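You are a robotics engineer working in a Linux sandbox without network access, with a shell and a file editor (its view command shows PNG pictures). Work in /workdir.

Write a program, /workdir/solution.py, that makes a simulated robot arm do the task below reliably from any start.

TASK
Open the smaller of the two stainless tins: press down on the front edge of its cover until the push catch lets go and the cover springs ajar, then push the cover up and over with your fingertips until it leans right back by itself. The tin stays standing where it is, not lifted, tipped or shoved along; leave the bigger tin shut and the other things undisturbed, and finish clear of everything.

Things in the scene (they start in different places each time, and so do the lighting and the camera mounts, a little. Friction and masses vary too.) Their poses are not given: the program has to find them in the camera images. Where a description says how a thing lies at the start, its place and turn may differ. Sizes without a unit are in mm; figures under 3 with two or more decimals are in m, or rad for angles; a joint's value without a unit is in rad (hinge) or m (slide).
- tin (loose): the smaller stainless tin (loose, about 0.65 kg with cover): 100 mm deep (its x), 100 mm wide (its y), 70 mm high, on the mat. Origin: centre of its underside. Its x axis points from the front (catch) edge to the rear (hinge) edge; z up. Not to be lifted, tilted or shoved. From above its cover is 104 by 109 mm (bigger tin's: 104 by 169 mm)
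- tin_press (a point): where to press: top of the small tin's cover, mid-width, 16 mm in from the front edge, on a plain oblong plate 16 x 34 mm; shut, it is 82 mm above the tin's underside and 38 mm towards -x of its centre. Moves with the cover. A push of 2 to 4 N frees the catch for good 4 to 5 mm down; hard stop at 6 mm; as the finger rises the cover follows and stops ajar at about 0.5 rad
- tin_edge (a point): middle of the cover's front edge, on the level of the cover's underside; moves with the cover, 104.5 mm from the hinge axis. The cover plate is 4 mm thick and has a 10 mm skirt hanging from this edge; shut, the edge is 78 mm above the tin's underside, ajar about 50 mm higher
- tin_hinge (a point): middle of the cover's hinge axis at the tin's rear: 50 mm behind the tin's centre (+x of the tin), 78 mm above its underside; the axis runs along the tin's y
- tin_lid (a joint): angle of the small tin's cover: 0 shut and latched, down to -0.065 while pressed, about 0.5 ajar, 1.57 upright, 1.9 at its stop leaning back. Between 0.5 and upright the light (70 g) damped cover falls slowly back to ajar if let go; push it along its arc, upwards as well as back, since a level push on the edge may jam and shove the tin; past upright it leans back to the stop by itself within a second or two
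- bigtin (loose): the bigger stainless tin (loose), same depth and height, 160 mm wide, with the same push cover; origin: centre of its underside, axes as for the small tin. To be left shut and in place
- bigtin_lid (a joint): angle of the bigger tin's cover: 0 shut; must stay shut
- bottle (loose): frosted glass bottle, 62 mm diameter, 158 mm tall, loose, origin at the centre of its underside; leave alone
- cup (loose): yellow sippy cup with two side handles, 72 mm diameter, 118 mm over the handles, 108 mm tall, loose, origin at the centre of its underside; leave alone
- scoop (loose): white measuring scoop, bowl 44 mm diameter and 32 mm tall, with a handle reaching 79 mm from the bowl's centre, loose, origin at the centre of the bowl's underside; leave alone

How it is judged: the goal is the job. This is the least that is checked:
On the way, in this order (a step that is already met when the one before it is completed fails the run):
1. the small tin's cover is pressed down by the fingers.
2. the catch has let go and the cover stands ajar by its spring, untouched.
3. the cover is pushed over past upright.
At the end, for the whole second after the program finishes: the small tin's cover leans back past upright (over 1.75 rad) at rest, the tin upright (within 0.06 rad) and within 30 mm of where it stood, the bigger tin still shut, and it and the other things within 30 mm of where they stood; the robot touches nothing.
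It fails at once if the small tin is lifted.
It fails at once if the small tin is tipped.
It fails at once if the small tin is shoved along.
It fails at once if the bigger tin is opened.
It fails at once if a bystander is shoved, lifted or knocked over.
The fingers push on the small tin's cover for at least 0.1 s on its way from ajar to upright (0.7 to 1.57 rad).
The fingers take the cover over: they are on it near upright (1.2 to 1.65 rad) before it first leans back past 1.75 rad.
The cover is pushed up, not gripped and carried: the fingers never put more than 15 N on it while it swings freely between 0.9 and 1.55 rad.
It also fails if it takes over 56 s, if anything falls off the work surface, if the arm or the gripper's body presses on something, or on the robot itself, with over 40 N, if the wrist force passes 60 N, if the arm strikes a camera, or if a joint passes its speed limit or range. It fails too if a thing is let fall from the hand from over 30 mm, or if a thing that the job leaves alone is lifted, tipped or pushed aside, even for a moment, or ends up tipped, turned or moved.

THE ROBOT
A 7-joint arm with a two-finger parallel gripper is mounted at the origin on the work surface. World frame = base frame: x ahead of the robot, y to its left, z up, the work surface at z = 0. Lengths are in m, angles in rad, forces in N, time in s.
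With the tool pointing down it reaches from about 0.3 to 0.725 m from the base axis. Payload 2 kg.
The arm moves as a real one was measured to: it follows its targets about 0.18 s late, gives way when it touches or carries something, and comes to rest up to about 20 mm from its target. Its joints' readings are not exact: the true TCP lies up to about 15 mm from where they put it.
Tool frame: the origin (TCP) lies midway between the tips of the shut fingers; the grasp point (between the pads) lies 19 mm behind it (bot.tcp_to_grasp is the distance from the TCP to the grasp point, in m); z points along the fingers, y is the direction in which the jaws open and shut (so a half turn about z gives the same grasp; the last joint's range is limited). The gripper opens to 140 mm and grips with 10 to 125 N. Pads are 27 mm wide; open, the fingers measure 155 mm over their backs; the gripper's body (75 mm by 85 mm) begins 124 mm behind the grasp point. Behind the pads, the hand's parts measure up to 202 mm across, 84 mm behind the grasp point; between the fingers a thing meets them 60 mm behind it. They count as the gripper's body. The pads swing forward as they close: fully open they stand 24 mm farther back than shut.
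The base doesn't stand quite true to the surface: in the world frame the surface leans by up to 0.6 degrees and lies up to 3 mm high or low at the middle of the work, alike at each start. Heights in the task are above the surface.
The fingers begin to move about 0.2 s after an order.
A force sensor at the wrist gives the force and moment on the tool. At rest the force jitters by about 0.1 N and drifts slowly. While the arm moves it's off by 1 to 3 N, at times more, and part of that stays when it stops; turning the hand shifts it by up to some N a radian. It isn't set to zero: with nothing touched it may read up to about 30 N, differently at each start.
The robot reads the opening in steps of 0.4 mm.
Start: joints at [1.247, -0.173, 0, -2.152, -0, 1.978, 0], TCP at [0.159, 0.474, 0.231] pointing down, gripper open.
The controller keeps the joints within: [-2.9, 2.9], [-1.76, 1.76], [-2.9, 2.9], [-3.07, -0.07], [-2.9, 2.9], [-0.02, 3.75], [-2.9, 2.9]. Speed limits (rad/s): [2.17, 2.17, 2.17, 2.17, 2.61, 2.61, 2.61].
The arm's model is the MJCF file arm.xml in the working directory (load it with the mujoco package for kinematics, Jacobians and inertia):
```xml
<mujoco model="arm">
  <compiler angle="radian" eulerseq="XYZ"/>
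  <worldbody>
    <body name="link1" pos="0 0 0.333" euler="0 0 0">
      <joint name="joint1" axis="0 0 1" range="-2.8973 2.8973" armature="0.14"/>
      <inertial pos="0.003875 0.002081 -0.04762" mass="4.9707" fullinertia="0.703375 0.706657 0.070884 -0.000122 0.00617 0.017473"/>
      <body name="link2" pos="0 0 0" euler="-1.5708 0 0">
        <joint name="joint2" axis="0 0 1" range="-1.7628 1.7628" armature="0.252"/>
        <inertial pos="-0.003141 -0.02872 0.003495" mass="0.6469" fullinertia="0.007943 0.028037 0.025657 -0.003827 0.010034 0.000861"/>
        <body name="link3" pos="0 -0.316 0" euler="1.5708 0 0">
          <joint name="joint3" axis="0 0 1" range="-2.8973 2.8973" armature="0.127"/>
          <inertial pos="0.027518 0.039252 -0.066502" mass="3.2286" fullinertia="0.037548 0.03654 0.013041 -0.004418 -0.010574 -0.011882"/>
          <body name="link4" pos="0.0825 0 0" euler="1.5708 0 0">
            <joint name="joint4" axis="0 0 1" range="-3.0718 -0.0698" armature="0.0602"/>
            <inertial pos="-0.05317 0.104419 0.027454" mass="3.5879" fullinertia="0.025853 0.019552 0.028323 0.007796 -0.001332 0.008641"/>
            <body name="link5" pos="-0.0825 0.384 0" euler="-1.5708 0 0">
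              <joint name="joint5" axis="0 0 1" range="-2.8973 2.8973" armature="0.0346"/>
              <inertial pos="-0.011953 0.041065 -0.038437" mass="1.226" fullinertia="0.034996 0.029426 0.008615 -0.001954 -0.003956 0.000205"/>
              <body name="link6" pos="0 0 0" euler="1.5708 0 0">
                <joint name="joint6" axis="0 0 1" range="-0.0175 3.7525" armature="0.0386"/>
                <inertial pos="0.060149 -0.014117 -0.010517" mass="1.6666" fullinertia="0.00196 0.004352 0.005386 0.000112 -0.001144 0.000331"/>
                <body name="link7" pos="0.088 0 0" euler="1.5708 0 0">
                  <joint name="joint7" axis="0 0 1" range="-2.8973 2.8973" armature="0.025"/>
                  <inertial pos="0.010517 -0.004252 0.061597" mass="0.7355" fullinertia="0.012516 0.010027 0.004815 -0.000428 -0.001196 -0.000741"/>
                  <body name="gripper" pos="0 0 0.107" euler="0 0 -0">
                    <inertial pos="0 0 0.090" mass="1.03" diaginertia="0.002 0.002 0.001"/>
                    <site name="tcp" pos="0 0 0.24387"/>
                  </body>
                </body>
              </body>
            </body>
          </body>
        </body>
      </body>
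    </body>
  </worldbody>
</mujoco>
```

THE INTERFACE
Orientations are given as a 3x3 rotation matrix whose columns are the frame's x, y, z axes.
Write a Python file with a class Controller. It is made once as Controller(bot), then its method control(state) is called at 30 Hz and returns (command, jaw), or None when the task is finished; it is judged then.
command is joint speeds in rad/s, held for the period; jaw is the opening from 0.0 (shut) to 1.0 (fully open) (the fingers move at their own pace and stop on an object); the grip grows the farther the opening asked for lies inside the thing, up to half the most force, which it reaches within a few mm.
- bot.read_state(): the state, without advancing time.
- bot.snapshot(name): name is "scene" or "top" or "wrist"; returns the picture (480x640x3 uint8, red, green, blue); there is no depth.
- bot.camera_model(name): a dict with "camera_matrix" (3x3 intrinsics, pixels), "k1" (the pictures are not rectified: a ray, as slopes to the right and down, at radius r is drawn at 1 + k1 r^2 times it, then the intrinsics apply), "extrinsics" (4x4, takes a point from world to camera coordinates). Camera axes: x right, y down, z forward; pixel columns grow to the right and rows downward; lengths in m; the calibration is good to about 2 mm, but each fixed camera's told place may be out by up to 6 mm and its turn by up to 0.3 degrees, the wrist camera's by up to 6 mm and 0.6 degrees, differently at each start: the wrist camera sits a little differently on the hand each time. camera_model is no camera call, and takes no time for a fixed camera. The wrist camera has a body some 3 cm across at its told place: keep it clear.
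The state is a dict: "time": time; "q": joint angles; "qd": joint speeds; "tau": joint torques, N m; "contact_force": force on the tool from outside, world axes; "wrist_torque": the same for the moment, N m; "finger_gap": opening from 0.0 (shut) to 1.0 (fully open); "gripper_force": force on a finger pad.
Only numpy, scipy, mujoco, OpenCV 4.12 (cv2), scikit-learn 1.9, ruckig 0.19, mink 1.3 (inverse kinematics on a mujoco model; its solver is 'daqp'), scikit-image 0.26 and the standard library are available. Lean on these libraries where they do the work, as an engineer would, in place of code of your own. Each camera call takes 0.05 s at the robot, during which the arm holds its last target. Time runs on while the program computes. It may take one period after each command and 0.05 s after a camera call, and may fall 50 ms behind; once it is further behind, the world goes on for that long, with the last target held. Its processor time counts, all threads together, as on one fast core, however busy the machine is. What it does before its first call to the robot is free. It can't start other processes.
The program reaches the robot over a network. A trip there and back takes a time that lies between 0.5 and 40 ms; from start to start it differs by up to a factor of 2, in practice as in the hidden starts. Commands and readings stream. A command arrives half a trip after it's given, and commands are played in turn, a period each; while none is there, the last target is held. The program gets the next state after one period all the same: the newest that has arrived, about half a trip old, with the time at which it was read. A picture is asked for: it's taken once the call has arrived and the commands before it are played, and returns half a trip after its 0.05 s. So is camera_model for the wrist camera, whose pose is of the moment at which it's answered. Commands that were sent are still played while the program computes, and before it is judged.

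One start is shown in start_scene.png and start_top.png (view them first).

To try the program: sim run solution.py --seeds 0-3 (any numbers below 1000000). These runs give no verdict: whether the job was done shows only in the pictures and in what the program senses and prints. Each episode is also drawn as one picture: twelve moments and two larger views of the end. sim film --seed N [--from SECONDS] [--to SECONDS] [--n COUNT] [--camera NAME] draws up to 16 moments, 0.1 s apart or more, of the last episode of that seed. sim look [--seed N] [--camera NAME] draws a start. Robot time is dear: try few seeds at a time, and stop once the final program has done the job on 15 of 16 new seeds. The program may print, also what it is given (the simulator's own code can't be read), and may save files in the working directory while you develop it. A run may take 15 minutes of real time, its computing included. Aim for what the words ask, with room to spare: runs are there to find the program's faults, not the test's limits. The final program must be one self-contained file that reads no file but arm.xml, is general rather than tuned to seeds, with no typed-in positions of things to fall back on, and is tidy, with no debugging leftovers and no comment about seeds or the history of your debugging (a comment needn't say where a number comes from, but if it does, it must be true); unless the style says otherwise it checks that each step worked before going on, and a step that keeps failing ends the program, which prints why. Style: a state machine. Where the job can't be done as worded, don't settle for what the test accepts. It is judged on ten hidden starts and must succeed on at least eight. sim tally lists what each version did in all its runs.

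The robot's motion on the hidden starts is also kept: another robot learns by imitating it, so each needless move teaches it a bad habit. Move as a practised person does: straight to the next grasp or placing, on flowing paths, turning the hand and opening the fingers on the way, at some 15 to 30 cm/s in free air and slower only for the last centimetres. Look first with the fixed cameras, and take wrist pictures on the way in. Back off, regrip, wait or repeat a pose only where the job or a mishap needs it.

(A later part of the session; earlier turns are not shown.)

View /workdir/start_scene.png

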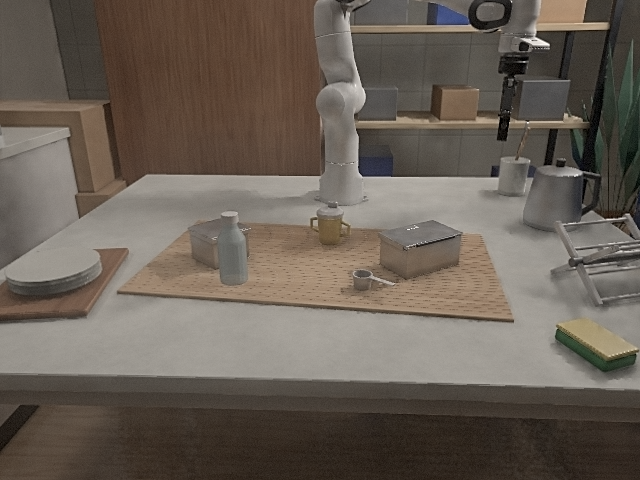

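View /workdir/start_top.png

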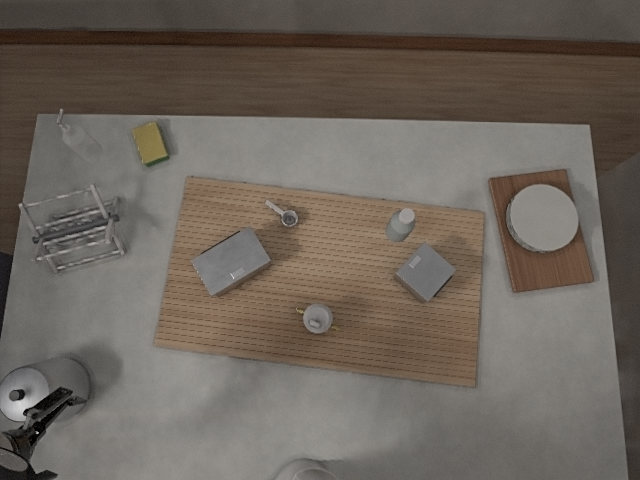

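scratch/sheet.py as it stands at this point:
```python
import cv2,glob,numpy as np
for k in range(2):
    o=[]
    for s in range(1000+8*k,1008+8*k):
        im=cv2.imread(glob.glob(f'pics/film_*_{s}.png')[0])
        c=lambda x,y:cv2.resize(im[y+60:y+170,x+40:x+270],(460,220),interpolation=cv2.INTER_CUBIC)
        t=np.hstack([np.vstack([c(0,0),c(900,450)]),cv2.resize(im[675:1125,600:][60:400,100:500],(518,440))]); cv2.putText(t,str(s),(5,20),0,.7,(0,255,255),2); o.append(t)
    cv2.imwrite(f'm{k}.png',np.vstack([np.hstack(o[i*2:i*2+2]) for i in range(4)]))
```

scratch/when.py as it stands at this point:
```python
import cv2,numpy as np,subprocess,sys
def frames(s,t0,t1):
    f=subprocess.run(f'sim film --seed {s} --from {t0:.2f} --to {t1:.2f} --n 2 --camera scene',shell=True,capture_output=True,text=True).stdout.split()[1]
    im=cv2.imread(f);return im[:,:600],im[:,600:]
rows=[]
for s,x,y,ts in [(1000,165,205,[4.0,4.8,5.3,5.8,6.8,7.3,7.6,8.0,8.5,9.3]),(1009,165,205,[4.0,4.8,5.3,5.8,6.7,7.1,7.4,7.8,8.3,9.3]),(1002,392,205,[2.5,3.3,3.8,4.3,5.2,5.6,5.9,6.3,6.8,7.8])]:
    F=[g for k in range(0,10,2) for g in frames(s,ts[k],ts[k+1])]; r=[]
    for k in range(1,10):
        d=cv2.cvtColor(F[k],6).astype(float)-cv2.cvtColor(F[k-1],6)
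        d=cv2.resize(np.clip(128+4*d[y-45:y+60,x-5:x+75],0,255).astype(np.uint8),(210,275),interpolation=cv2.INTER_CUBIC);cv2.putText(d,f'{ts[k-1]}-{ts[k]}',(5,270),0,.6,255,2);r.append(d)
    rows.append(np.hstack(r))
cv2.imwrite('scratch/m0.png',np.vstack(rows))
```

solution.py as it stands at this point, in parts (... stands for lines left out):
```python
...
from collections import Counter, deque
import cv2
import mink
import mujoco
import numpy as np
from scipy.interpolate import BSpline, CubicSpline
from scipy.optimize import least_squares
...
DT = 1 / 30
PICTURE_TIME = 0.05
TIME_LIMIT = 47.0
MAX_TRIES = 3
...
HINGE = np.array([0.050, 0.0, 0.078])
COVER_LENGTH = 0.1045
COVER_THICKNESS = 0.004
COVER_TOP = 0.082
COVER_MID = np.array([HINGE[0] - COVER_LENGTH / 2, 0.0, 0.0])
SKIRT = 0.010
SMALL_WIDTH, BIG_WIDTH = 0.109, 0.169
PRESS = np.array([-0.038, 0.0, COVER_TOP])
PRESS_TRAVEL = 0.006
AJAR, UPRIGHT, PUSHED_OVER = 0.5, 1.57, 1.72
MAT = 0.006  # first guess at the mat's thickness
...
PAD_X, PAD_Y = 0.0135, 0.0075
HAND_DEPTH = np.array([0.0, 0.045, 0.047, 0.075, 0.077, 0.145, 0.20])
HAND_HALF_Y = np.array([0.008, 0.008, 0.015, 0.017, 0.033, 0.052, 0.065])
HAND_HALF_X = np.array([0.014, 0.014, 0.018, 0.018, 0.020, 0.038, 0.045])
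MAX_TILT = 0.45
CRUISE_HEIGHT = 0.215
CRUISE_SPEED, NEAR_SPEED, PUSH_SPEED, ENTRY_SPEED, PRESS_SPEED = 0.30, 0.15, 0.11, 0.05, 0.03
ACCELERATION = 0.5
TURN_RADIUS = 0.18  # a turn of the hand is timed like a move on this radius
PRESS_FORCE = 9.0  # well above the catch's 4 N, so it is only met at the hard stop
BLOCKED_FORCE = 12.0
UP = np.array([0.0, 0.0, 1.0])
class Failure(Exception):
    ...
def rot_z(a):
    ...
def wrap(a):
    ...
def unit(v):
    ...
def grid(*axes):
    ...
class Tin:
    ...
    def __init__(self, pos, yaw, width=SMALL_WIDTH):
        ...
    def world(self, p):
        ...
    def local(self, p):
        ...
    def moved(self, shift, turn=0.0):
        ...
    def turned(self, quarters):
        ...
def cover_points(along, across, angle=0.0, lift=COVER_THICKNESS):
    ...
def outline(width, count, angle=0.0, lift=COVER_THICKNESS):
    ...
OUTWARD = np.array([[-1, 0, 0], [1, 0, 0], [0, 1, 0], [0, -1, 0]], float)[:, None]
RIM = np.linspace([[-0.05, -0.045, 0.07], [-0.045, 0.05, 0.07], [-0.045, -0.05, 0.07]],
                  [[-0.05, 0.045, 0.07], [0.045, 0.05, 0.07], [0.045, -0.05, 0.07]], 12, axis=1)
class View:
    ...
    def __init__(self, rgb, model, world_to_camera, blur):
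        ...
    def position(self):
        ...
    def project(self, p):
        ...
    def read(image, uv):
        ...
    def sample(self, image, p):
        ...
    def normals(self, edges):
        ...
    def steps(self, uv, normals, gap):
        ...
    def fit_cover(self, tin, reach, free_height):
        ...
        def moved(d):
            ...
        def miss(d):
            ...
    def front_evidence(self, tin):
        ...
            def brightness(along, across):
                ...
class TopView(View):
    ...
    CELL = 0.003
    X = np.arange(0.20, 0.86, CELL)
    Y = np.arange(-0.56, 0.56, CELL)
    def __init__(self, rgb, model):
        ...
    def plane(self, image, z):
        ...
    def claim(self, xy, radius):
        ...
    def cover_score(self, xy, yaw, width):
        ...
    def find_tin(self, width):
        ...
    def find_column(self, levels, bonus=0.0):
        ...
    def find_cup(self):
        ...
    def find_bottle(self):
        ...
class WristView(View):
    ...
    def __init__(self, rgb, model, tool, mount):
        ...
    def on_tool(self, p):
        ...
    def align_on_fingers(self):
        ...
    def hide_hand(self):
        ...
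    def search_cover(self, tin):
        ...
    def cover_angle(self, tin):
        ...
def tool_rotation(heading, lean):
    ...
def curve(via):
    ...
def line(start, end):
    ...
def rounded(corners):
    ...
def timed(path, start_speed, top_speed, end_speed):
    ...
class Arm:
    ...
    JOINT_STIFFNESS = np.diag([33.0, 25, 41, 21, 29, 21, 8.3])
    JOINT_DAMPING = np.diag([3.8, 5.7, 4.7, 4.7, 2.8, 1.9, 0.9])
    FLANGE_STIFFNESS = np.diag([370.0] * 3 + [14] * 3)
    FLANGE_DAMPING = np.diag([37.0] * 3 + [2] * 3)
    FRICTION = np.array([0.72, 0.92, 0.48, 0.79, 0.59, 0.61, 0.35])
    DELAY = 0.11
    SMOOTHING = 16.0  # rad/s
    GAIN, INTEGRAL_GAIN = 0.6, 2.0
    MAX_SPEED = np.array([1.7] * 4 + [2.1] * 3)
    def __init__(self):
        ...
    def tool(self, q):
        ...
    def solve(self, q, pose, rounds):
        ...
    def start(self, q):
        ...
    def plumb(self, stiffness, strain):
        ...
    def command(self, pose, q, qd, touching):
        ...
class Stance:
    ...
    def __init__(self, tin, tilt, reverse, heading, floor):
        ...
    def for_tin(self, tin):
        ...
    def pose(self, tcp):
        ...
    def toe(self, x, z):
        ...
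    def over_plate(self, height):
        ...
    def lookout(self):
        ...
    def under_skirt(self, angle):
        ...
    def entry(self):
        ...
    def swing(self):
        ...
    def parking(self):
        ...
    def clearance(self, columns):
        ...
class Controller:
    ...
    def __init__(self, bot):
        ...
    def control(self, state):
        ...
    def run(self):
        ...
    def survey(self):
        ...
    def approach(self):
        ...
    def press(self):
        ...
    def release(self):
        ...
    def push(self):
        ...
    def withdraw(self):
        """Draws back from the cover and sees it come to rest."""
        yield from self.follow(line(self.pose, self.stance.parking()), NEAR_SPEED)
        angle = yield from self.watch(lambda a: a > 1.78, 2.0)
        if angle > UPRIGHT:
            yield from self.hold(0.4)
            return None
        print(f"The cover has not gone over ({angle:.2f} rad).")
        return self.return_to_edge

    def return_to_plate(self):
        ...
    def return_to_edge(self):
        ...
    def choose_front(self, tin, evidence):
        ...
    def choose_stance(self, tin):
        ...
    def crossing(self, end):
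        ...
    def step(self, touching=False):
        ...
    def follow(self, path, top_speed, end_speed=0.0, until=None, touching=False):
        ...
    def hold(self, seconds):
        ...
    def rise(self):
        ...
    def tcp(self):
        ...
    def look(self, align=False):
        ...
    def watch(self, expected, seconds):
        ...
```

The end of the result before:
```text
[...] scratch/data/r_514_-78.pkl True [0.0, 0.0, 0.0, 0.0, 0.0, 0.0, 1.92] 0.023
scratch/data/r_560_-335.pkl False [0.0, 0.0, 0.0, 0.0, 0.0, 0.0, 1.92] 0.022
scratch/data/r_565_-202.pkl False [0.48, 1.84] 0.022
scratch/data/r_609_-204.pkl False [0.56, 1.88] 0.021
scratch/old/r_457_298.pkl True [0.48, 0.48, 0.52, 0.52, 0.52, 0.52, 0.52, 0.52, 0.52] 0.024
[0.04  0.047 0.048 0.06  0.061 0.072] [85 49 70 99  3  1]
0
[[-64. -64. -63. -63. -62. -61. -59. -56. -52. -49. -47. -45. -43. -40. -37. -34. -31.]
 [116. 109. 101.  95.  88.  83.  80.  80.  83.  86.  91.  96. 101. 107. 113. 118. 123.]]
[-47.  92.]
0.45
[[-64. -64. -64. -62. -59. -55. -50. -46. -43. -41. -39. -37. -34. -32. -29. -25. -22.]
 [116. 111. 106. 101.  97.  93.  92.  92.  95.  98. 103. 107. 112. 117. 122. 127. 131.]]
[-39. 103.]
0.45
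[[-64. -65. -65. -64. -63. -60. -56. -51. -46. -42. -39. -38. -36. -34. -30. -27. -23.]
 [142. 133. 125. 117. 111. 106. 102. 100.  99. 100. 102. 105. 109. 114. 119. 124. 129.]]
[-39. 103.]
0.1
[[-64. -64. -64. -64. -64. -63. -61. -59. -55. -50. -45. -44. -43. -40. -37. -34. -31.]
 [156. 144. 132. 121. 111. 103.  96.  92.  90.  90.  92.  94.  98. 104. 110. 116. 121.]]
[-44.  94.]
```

```bash
cd /workdir; python - <<'E'
s=open('solution.py').read()
s=s.replace("""lambda a: a > 1.78, 2.0)
        if angle > UPRIGHT:
            yield from self.hold(0.4)""","""lambda a: a > UPRIGHT + 0.1, 2.0)
        if angle > UPRIGHT:
            yield from self.hold(0.4 if angle > 1.8 else 1.0)""")
open('solution.py','w').write(s)
E
rm -f data/*; cat solution.py scratch/devtail.py > dev.py; sim run dev.py --seeds 1000,1002,155,62 | grep -v drawn | awk '/^seed/{printf "\n%s",$0;next}{gsub(/peaks.*limit\)/,"");gsub(/ +/," ");printf "%s;",$0}'; echo;  sim tally | tail -2;  cp scratch/an.py an_.py; python an_.py 4 r_460 | awk '!/^[0-9]/{print;next} $2=="push"&&n++>5&&n<24'; mv m0.png scratch/; rm an_.py
```

```text

seed 1000: ran (11.58 s, 0.1 s of it while the program computed) : {'wrist_N': 12.14, 'joint_speed': 0.33}; printed:; 0.05 s survey; 0.05 s approach; 3.51 s press; 4.96 s release; 6.19 s push; 9.01 s withdraw; Done: the cover leans back and the hand is clear.; data/r_460_-259.pkl tilt 0.25 rev True;
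seed 1002: ran (9.84 s, 0.13 s of it while the program computed) : {'wrist_N': 10.79, 'joint_speed': 0.56}; printed:; 0.05 s survey; 0.05 s approach; 1.91 s press; 3.42 s release; 4.59 s push; 7.28 s withdraw; Done: the cover leans back and the hand is clear.; data/r_418_331.pkl tilt 0.45 rev True;
seed 155: ran (10.6 s, 0.12 s of it while the program computed) : {'wrist_N': 12.53, 'joint_speed': 0.28}; printed:; 0.05 s survey; 0.05 s approach; 2.59 s press; 3.91 s release; 5.17 s push; 8.03 s withdraw; Done: the cover leans back and the hand is clear.; data/r_491_43.pkl tilt 0.2 rev True;
seed 62: ran (11.63 s, 0.12 s of it while the program computed) : {'wrist_N': 10.18, 'joint_speed': 0.53}; printed:; 0.05 s survey; 0.05 s approach; 3.89 s press; 5.38 s release; 6.51 s push; 9.06 s withdraw; Done: the cover leans back and the hand is clear.; data/r_560_-335.pkl tilt 0.1 rev False;4 run;
version 9, dev.py: 4 runs, on seeds 62,155,1000,1002; peak wrist force 12 N, highest fall 0 mm, largest shift of a thing to be left alone 2 mm
The program as it stands hasn't run.
data/r_418_331.pkl tilt 0.45 True
  mount [-2.9  0.5  0.7] fit [3.6 8.3 8.1] -0.027 share 1.00 [2.1 0.3 0.1 0.2] press corr [ 0.4  0.  -0.4]
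  t 4.59 angle 0.48
  t 8.04 angle 1.88
   press t 1.91 [-1.8 -1.1 -1.5] [1.1 0.7 4.4]
   release t 3.42 [-2.3 -1.1 -1.2] [ 3.1  0.9 12.5]
   push t 4.59 [-0.3 -0.2 -1.2] [1.7 1.  0.8]
   withdraw t 7.28 [-1.5 -0.3 -1.4] [0.2 0.9 0.9]
data/r_491_43.pkl tilt 0.20 True
  mount [-1.9  0.   0.5] fit [ 8.7 -5.6  2.8] -0.026 share 1.00 [1.4 0.3 0.1 0. ] press corr [-3.3  0.3  5.9]
  t 5.17 angle 0.48
  t 8.79 angle 1.92
   press t 2.59 [-2.3  0.  -2. ] [0.3 2.1 4.1]
   release t 3.91 [-3.2 -0.2 -1.2] [ 2.7  0.7 14.7]
   push t 5.17 [ 0.1 -0.4 -1.2] [1.6 0.8 1.3]
   withdraw t 8.03 [-1.1 -0.6 -1.6] [0.3 0.5 0.9]
data/r_460_-259.pkl tilt 0.25 True
  mount [0. 1. 0.] fit [ 4.8 -5.4  9. ] -0.023 share 1.00 [1.3 0.2 0.  0. ] press corr [-0.6  0.   0.9]
  t 6.19 angle 0.48
  t 9.78 angle 1.84
   press t 3.51 [-2.7 -0.9 -1.9] [0.5 1.  5.4]
   release t 4.96 [-3.9 -0.4 -1.4] [ 2.3  1.  14. ]
   push t 6.19 [-0.2 -0.2 -1.2] [1.8 0.9 1.4]
   withdraw t 9.01 [-1.1 -0.1 -1.5] [0.5 0.7 1.2]
6.64 push [-78.3  -0.  111.3] [-77.8  -0.  133.6] [ 0.3 -0.3  0.7] [-0.5  1.8  0.3 -0.8 -0.6  2.8  0.3]
6.71 push [-77.9  -0.  104.9] [-77.8   1.  125.5] [ 0.  -0.3  0.6] [-0.5  1.6  0.2 -0.6 -0.6  2.5  0.1]
6.78 push [-77.1  -0.   99.2] [-78.    1.9 117.5] [ 0.   0.2 -0.1] [-0.5  1.8  0.1 -0.4 -0.6  2.5  0.1]
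6.84 push [-75.9  -0.   94.3] [-77.9   2.6 110.3] [-0.1  0.4 -0.4] [-0.4  2.1  0.  -0.1 -0.6  2.5  0.1]
6.91 push [-74.1  -0.   90.1] [-77.3   2.6 104.5] [-0.5  0.1 -0.3] [-0.3  2.5 -0.1  0.4 -0.4  2.1  0. ]
6.97 push [-71.8   0.   86.7] [-76.1   2.   99.8] [-0.6  0.1  0.2] [-0.1  3.3 -0.1  2.2 -0.2  0.9 -0.2]
7.04 push [-68.9  -0.   84.3] [-74.4   1.2  96. ] [-0.4  0.1 -0.2] [ 0.   2.6 -0.2  1.9  0.   0.6 -0.5]
7.11 push [-65.7   0.   83.3] [-72.6   0.5  92.5] [-0.1  0.2  0.2] [ 0.1  1.6 -0.3  1.6  0.3  0.1 -1. ]
7.17 push [-62.5  -0.   83.7] [-71.    0.2  89.3] [-0.4 -0.1  0.1] [ 0.3  0.7 -0.4  1.5  0.7 -0.6 -1.5]
7.24 push [-59.6  -0.   85.4] [-69.2   0.3  86.7] [-0.5  0.2 -0.5] [ 0.4 -0.2 -0.4  1.7  1.  -3.3 -1.4]
7.31 push [-57.3  -0.   87.8] [-66.9   0.7  85.5] [-0.3 -0.1 -0.5] [ 0.4 -0.7 -0.3  1.4  1.1 -3.4 -1.2]
7.38 push [-55.7  -0.   90.7] [-63.7   1.3  85.8] [-0.2 -0.1 -0.1] [ 0.3 -0.7 -0.3  0.9  0.9 -2.2 -0.9]
7.44 push [-54.4   0.   93.8] [-59.8   2.   87.5] [0.5 0.3 0. ] [ 0.2 -2.4 -0.2 -0.   0.6 -2.5 -0.7]
7.51 push [-53.2  -0.   96.9] [-57.    2.4  89.7] [ 0.5  0.  -0. ] [ 0.1 -1.6 -0.2  0.4  0.5 -1.9 -0.6]
7.58 push [-51.8  -0.  100.5] [-55.7   2.3  91.9] [-0.   0.3 -0.1] [ 0.  -0.7 -0.2  1.2  0.4 -1.6 -0.6]
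7.64 push [-49.9   0.  104.6] [-54.8   2.1  94. ] [-0.3  0.1  0.2] [ 0.  -0.4 -0.2  1.7  0.4 -1.8 -0.7]
7.71 push [-47.5   0.  109.3] [-53.8   2.   96.6] [ 0.   0.3 -0.5] [ 0.  -0.1 -0.3  2.2  0.5 -2.1 -0.8]
data/r_560_-335.pkl tilt 0.10 False
  mount [-3.9 -0.5  0.9] fit [-12.4   6.1  11.8] -0.013 share 0.91 [1.1 0.  0.3 0.4] press corr [-0.1  0.  -0.4]
  t 6.51 angle 0.52
  t 9.82 angle 1.92
   press t 3.89 [-0.1 -1.4 -2.1] [1.5 0.1 4.2]
   release t 5.38 [-0.4 -0.8 -0.9] [ 2.7  0.6 12.3]
   push t 6.51 [-0.6 -0.9 -0.4] [1.6 1.2 1.7]
   withdraw t 9.06 [-0.9 -1.  -0.8] [ 0.5 -0.2  1.3]
```

```bash
cd /workdir; mv dev.py scratch/; mv data scratch/data2; for r in 2000-2007 2008-2015; do sim run solution.py --seeds $r | grep -v drawn | awk '/^seed/{printf "\n%s",$0;next}{gsub(/peaks.*limit\)/,"");gsub(/ +/," ");printf "%s;",$0}'; done; echo; sim tally | tail -1
for s in $(seq 2000 2015); do f=$(sim film --seed $s --from 0 --to 9.6 --n 2 --camera scene | cut -d' ' -f2); cp $f scratch/ba_$s.png; done; python - <<'E'
import cv2,numpy as np,glob
o=[];e=[]
for s in range(2000,2016):
    im=cv2.imread(f'scratch/ba_{s}.png');H=450;w=600
    a,b=[cv2.cvtColor(x,6)[int(.36*H):int(.68*H),int(.17*w):int(.83*w)] for x in(im[:,:w],im[:,w:])]
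    d=cv2.resize(np.clip(128+3*(b.astype(float)-a),0,255).astype(np.uint8),(630,230),interpolation=cv2.INTER_CUBIC);cv2.putText(d,str(s),(5,20),0,.7,255,2);o.append(d)
    t=cv2.resize(cv2.imread(glob.glob(f'pics/film_*_{s}.png')[0])[675:1125,:600],(400,300));cv2.putText(t,str(s),(5,20),0,.7,(0,255,255),2);e.append(t)
o+=[o[0]*0]*2
cv2.imwrite('scratch/m0.png',np.vstack([np.hstack(o[i*3:i*3+3]) for i in range(6)]))
cv2.imwrite('scratch/m1.png',np.vstack([np.hstack(e[i*4:i*4+4]) for i in range(4)]))
E
grep -n -i -E "dbg|seed|pickle|open\(" solution.py; wc -l solution.py
```

View /workdir/scratch/m0.png

View /workdir/scratch/m1.png

```text

seed 2000: ran (12.1 s, 0.12 s of it while the program computed) : {'wrist_N': 9.67, 'joint_speed': 0.34}; printed:; 0.00 s survey; 0.00 s approach; 3.74 s press; 5.13 s release; 6.30 s push; 8.98 s withdraw; Done: the cover leans back and the hand is clear.;
seed 2001: ran (10.83 s, 0.12 s of it while the program computed) : {'wrist_N': 11.03, 'joint_speed': 0.31}; printed:; 0.00 s survey; 0.00 s approach; 3.35 s press; 4.80 s release; 5.90 s push; 8.32 s withdraw; Done: the cover leans back and the hand is clear.;
seed 2002: ran (10.93 s, 0.12 s of it while the program computed) : {'wrist_N': 10.5, 'joint_speed': 0.48}; printed:; 0.00 s survey; 0.00 s approach; 3.34 s press; 4.87 s release; 5.97 s push; 8.42 s withdraw; Done: the cover leans back and the hand is clear.;
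seed 2003: ran (11.27 s, 0.13 s of it while the program computed) : {'wrist_N': 9.35, 'joint_speed': 0.5}; printed:; 0.00 s survey; 0.00 s approach; 4.06 s press; 5.21 s release; 6.31 s push; 8.76 s withdraw; Done: the cover leans back and the hand is clear.;
seed 2004: ran (9.77 s, 0.1 s of it while the program computed) : {'wrist_N': 11.22, 'joint_speed': 0.28}; printed:; 0.00 s survey; 0.00 s approach; 2.42 s press; 3.74 s release; 4.84 s push; 7.26 s withdraw; Done: the cover leans back and the hand is clear.;
seed 2005: ran (11.27 s, 0.12 s of it while the program computed) : {'wrist_N': 9.72, 'joint_speed': 0.53}; printed:; 0.00 s survey; 0.00 s approach; 3.81 s press; 5.17 s release; 6.27 s push; 8.75 s withdraw; Done: the cover leans back and the hand is clear.;
seed 2006: ran (10.8 s, 0.12 s of it while the program computed) : {'wrist_N': 11.74, 'joint_speed': 0.29}; printed:; 0.00 s survey; 0.00 s approach; 3.45 s press; 4.77 s release; 5.87 s push; 8.28 s withdraw; Done: the cover leans back and the hand is clear.;
seed 2007: ran (11.12 s, 0.12 s of it while the program computed) : {'wrist_N': 9.38, 'joint_speed': 0.41}; printed:; 0.00 s survey; 0.00 s approach; 3.83 s press; 5.09 s release; 6.19 s push; 8.61 s withdraw; Done: the cover leans back and the hand is clear.;8 run;
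seed 2008: ran (11.4 s, 0.12 s of it while the program computed) : {'wrist_N': 9.68, 'joint_speed': 0.33}; printed:; 0.00 s survey; 0.00 s approach; 3.98 s press; 5.37 s release; 6.47 s push; 8.88 s withdraw; Done: the cover leans back and the hand is clear.;
seed 2009: ran (11.61 s, 0.12 s of it while the program computed) : {'wrist_N': 10.15, 'joint_speed': 0.3}; printed:; 0.00 s survey; 0.00 s approach; 4.15 s press; 5.57 s release; 6.67 s push; 9.08 s withdraw; Done: the cover leans back and the hand is clear.;
seed 2010: ran (11.03 s, 0.12 s of it while the program computed) : {'wrist_N': 11.03, 'joint_speed': 0.36}; printed:; 0.00 s survey; 0.00 s approach; 2.67 s press; 4.03 s release; 5.22 s push; 7.91 s withdraw; Done: the cover leans back and the hand is clear.;
seed 2011: ran (10.13 s, 0.12 s of it while the program computed) : {'wrist_N': 12.28, 'joint_speed': 0.23}; printed:; 0.00 s survey; 0.00 s approach; 2.71 s press; 4.10 s release; 5.20 s push; 7.62 s withdraw; Done: the cover leans back and the hand is clear.;
seed 2012: ran (11.22 s, 0.11 s of it while the program computed) : {'wrist_N': 10.06, 'joint_speed': 0.54}; printed:; 0.00 s survey; 0.00 s approach; 3.66 s press; 5.12 s release; 6.22 s push; 8.70 s withdraw; Done: the cover leans back and the hand is clear.;
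seed 2013: ran (10.55 s, 0.11 s of it while the program computed) : {'wrist_N': 9.96, 'joint_speed': 0.37}; printed:; 0.00 s survey; 0.00 s approach; 3.16 s press; 4.52 s release; 5.62 s push; 8.03 s withdraw; Done: the cover leans back and the hand is clear.;
seed 2014: ran (11.27 s, 0.1 s of it while the program computed) : {'wrist_N': 10.8, 'joint_speed': 0.32}; printed:; 0.00 s survey; 0.00 s approach; 4.03 s press; 5.24 s release; 6.34 s push; 8.76 s withdraw; Done: the cover leans back and the hand is clear.;
seed 2015: ran (9.85 s, 0.11 s of it while the program computed) : {'wrist_N': 11.73, 'joint_speed': 0.27}; printed:; 0.00 s survey; 0.00 s approach; 2.33 s press; 3.82 s release; 4.92 s push; 7.33 s withdraw; Done: the cover leans back and the hand is clear.;8 run;
version 10, solution.py as it stands: 16 runs, on seeds 2000-2015; peak wrist force 12 N, highest fall 0 mm, largest shift of a thing to be left alone 2 mm
802 solution.py
```

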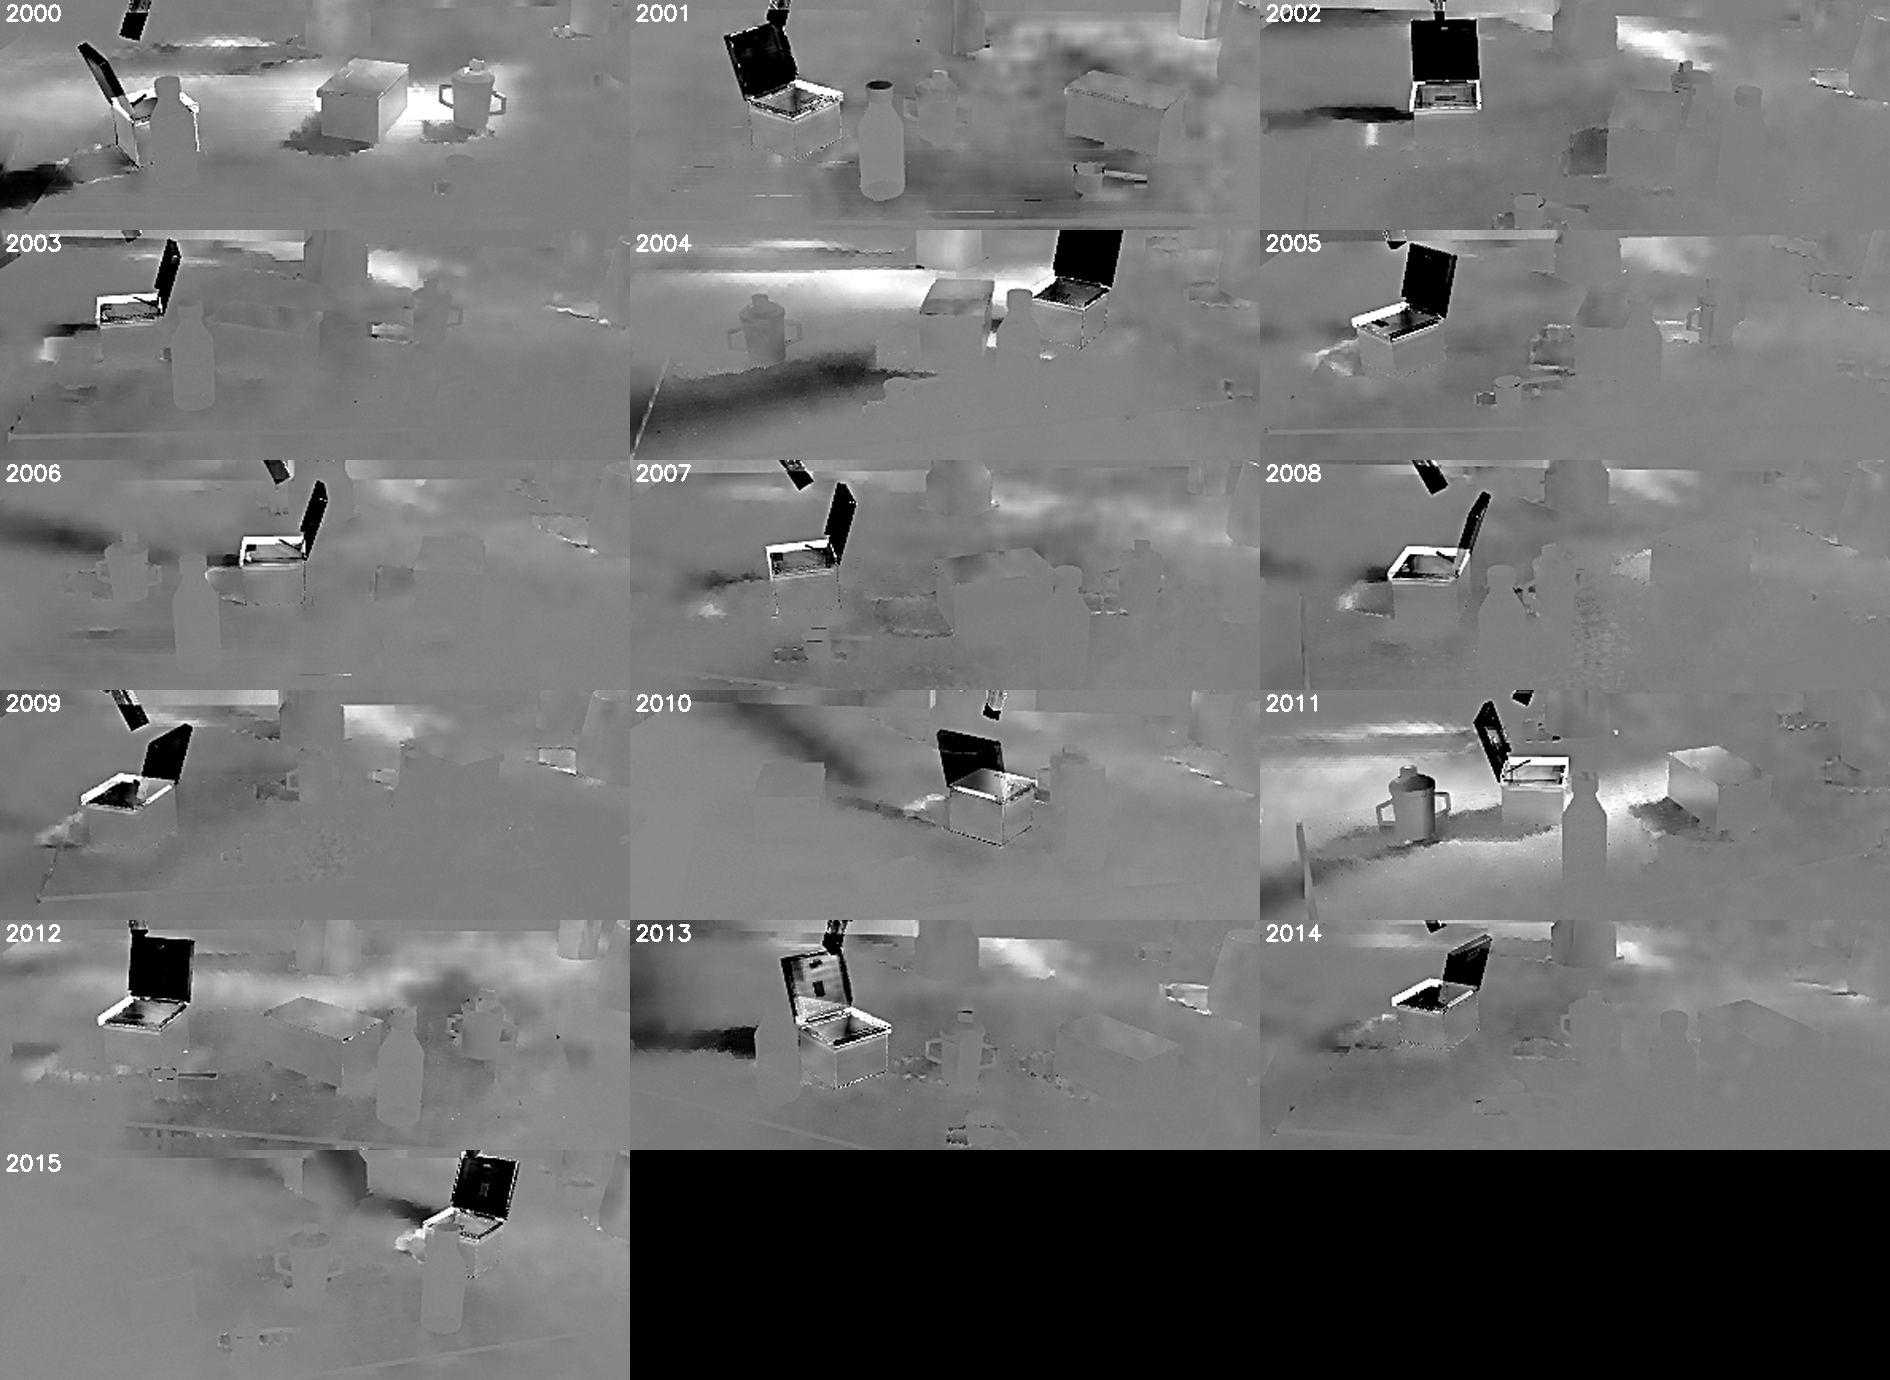

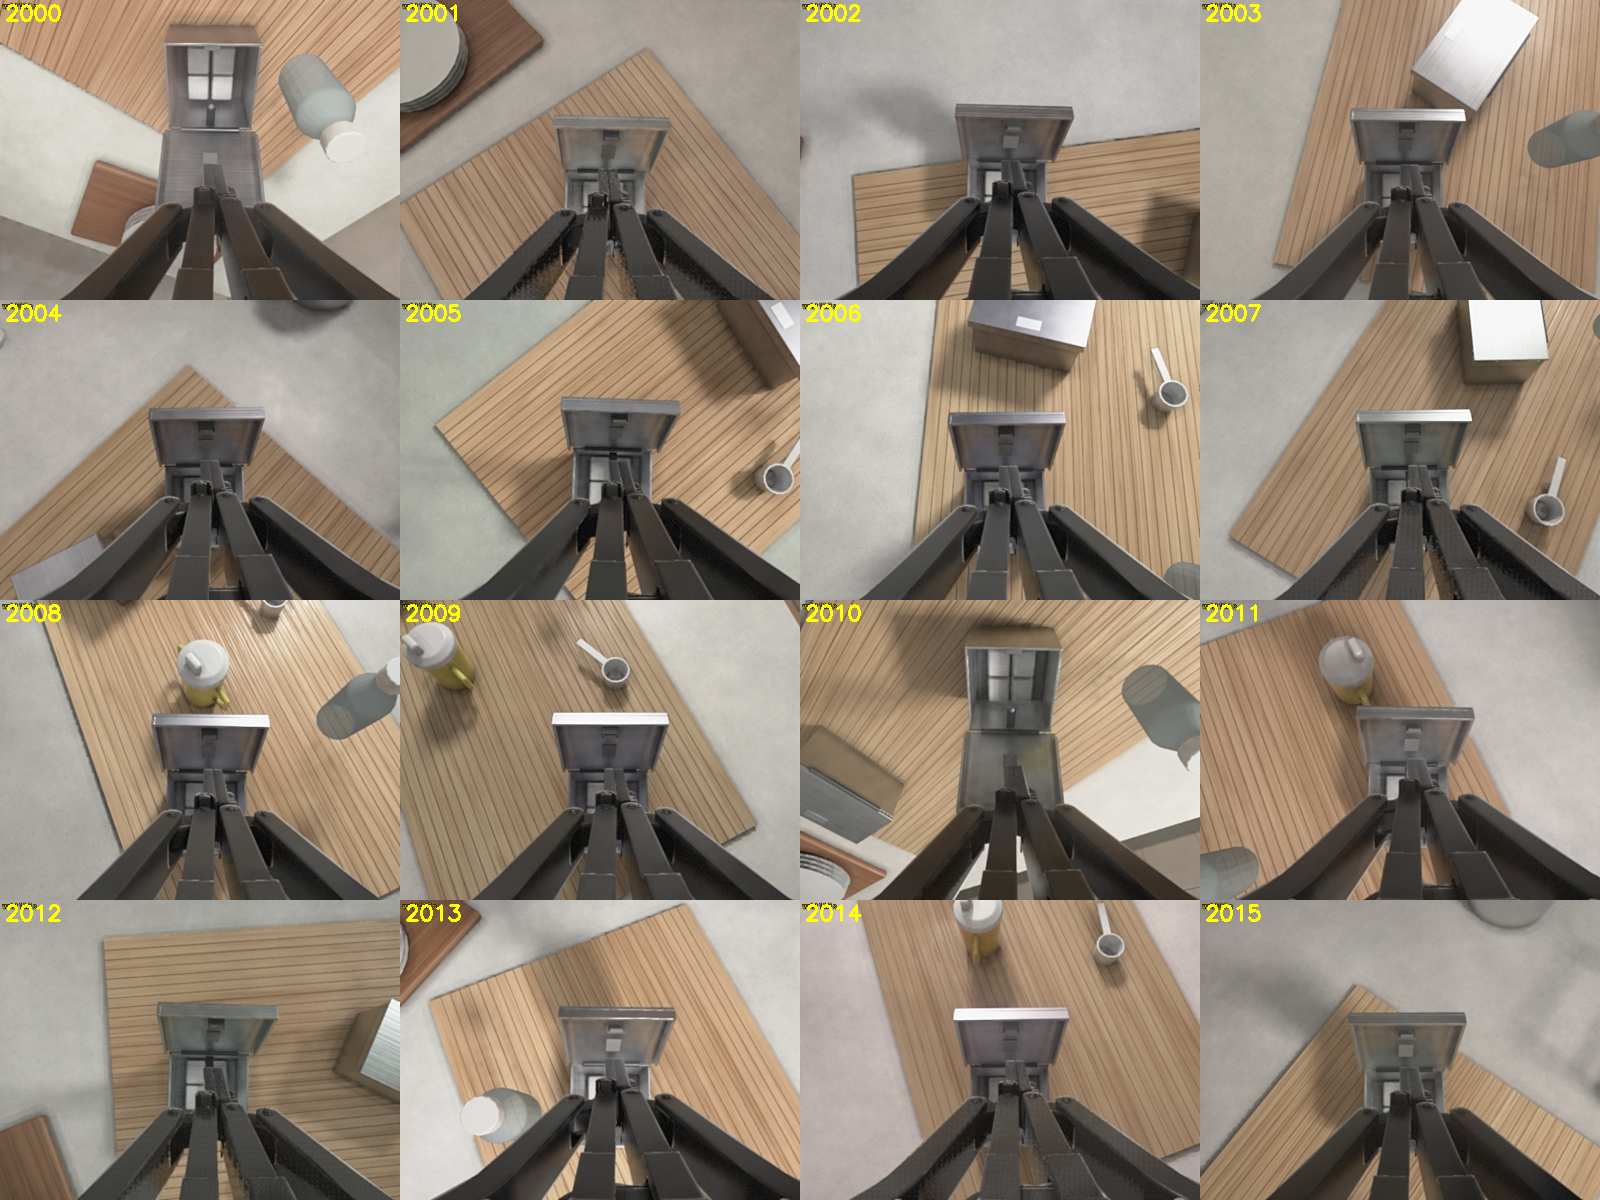

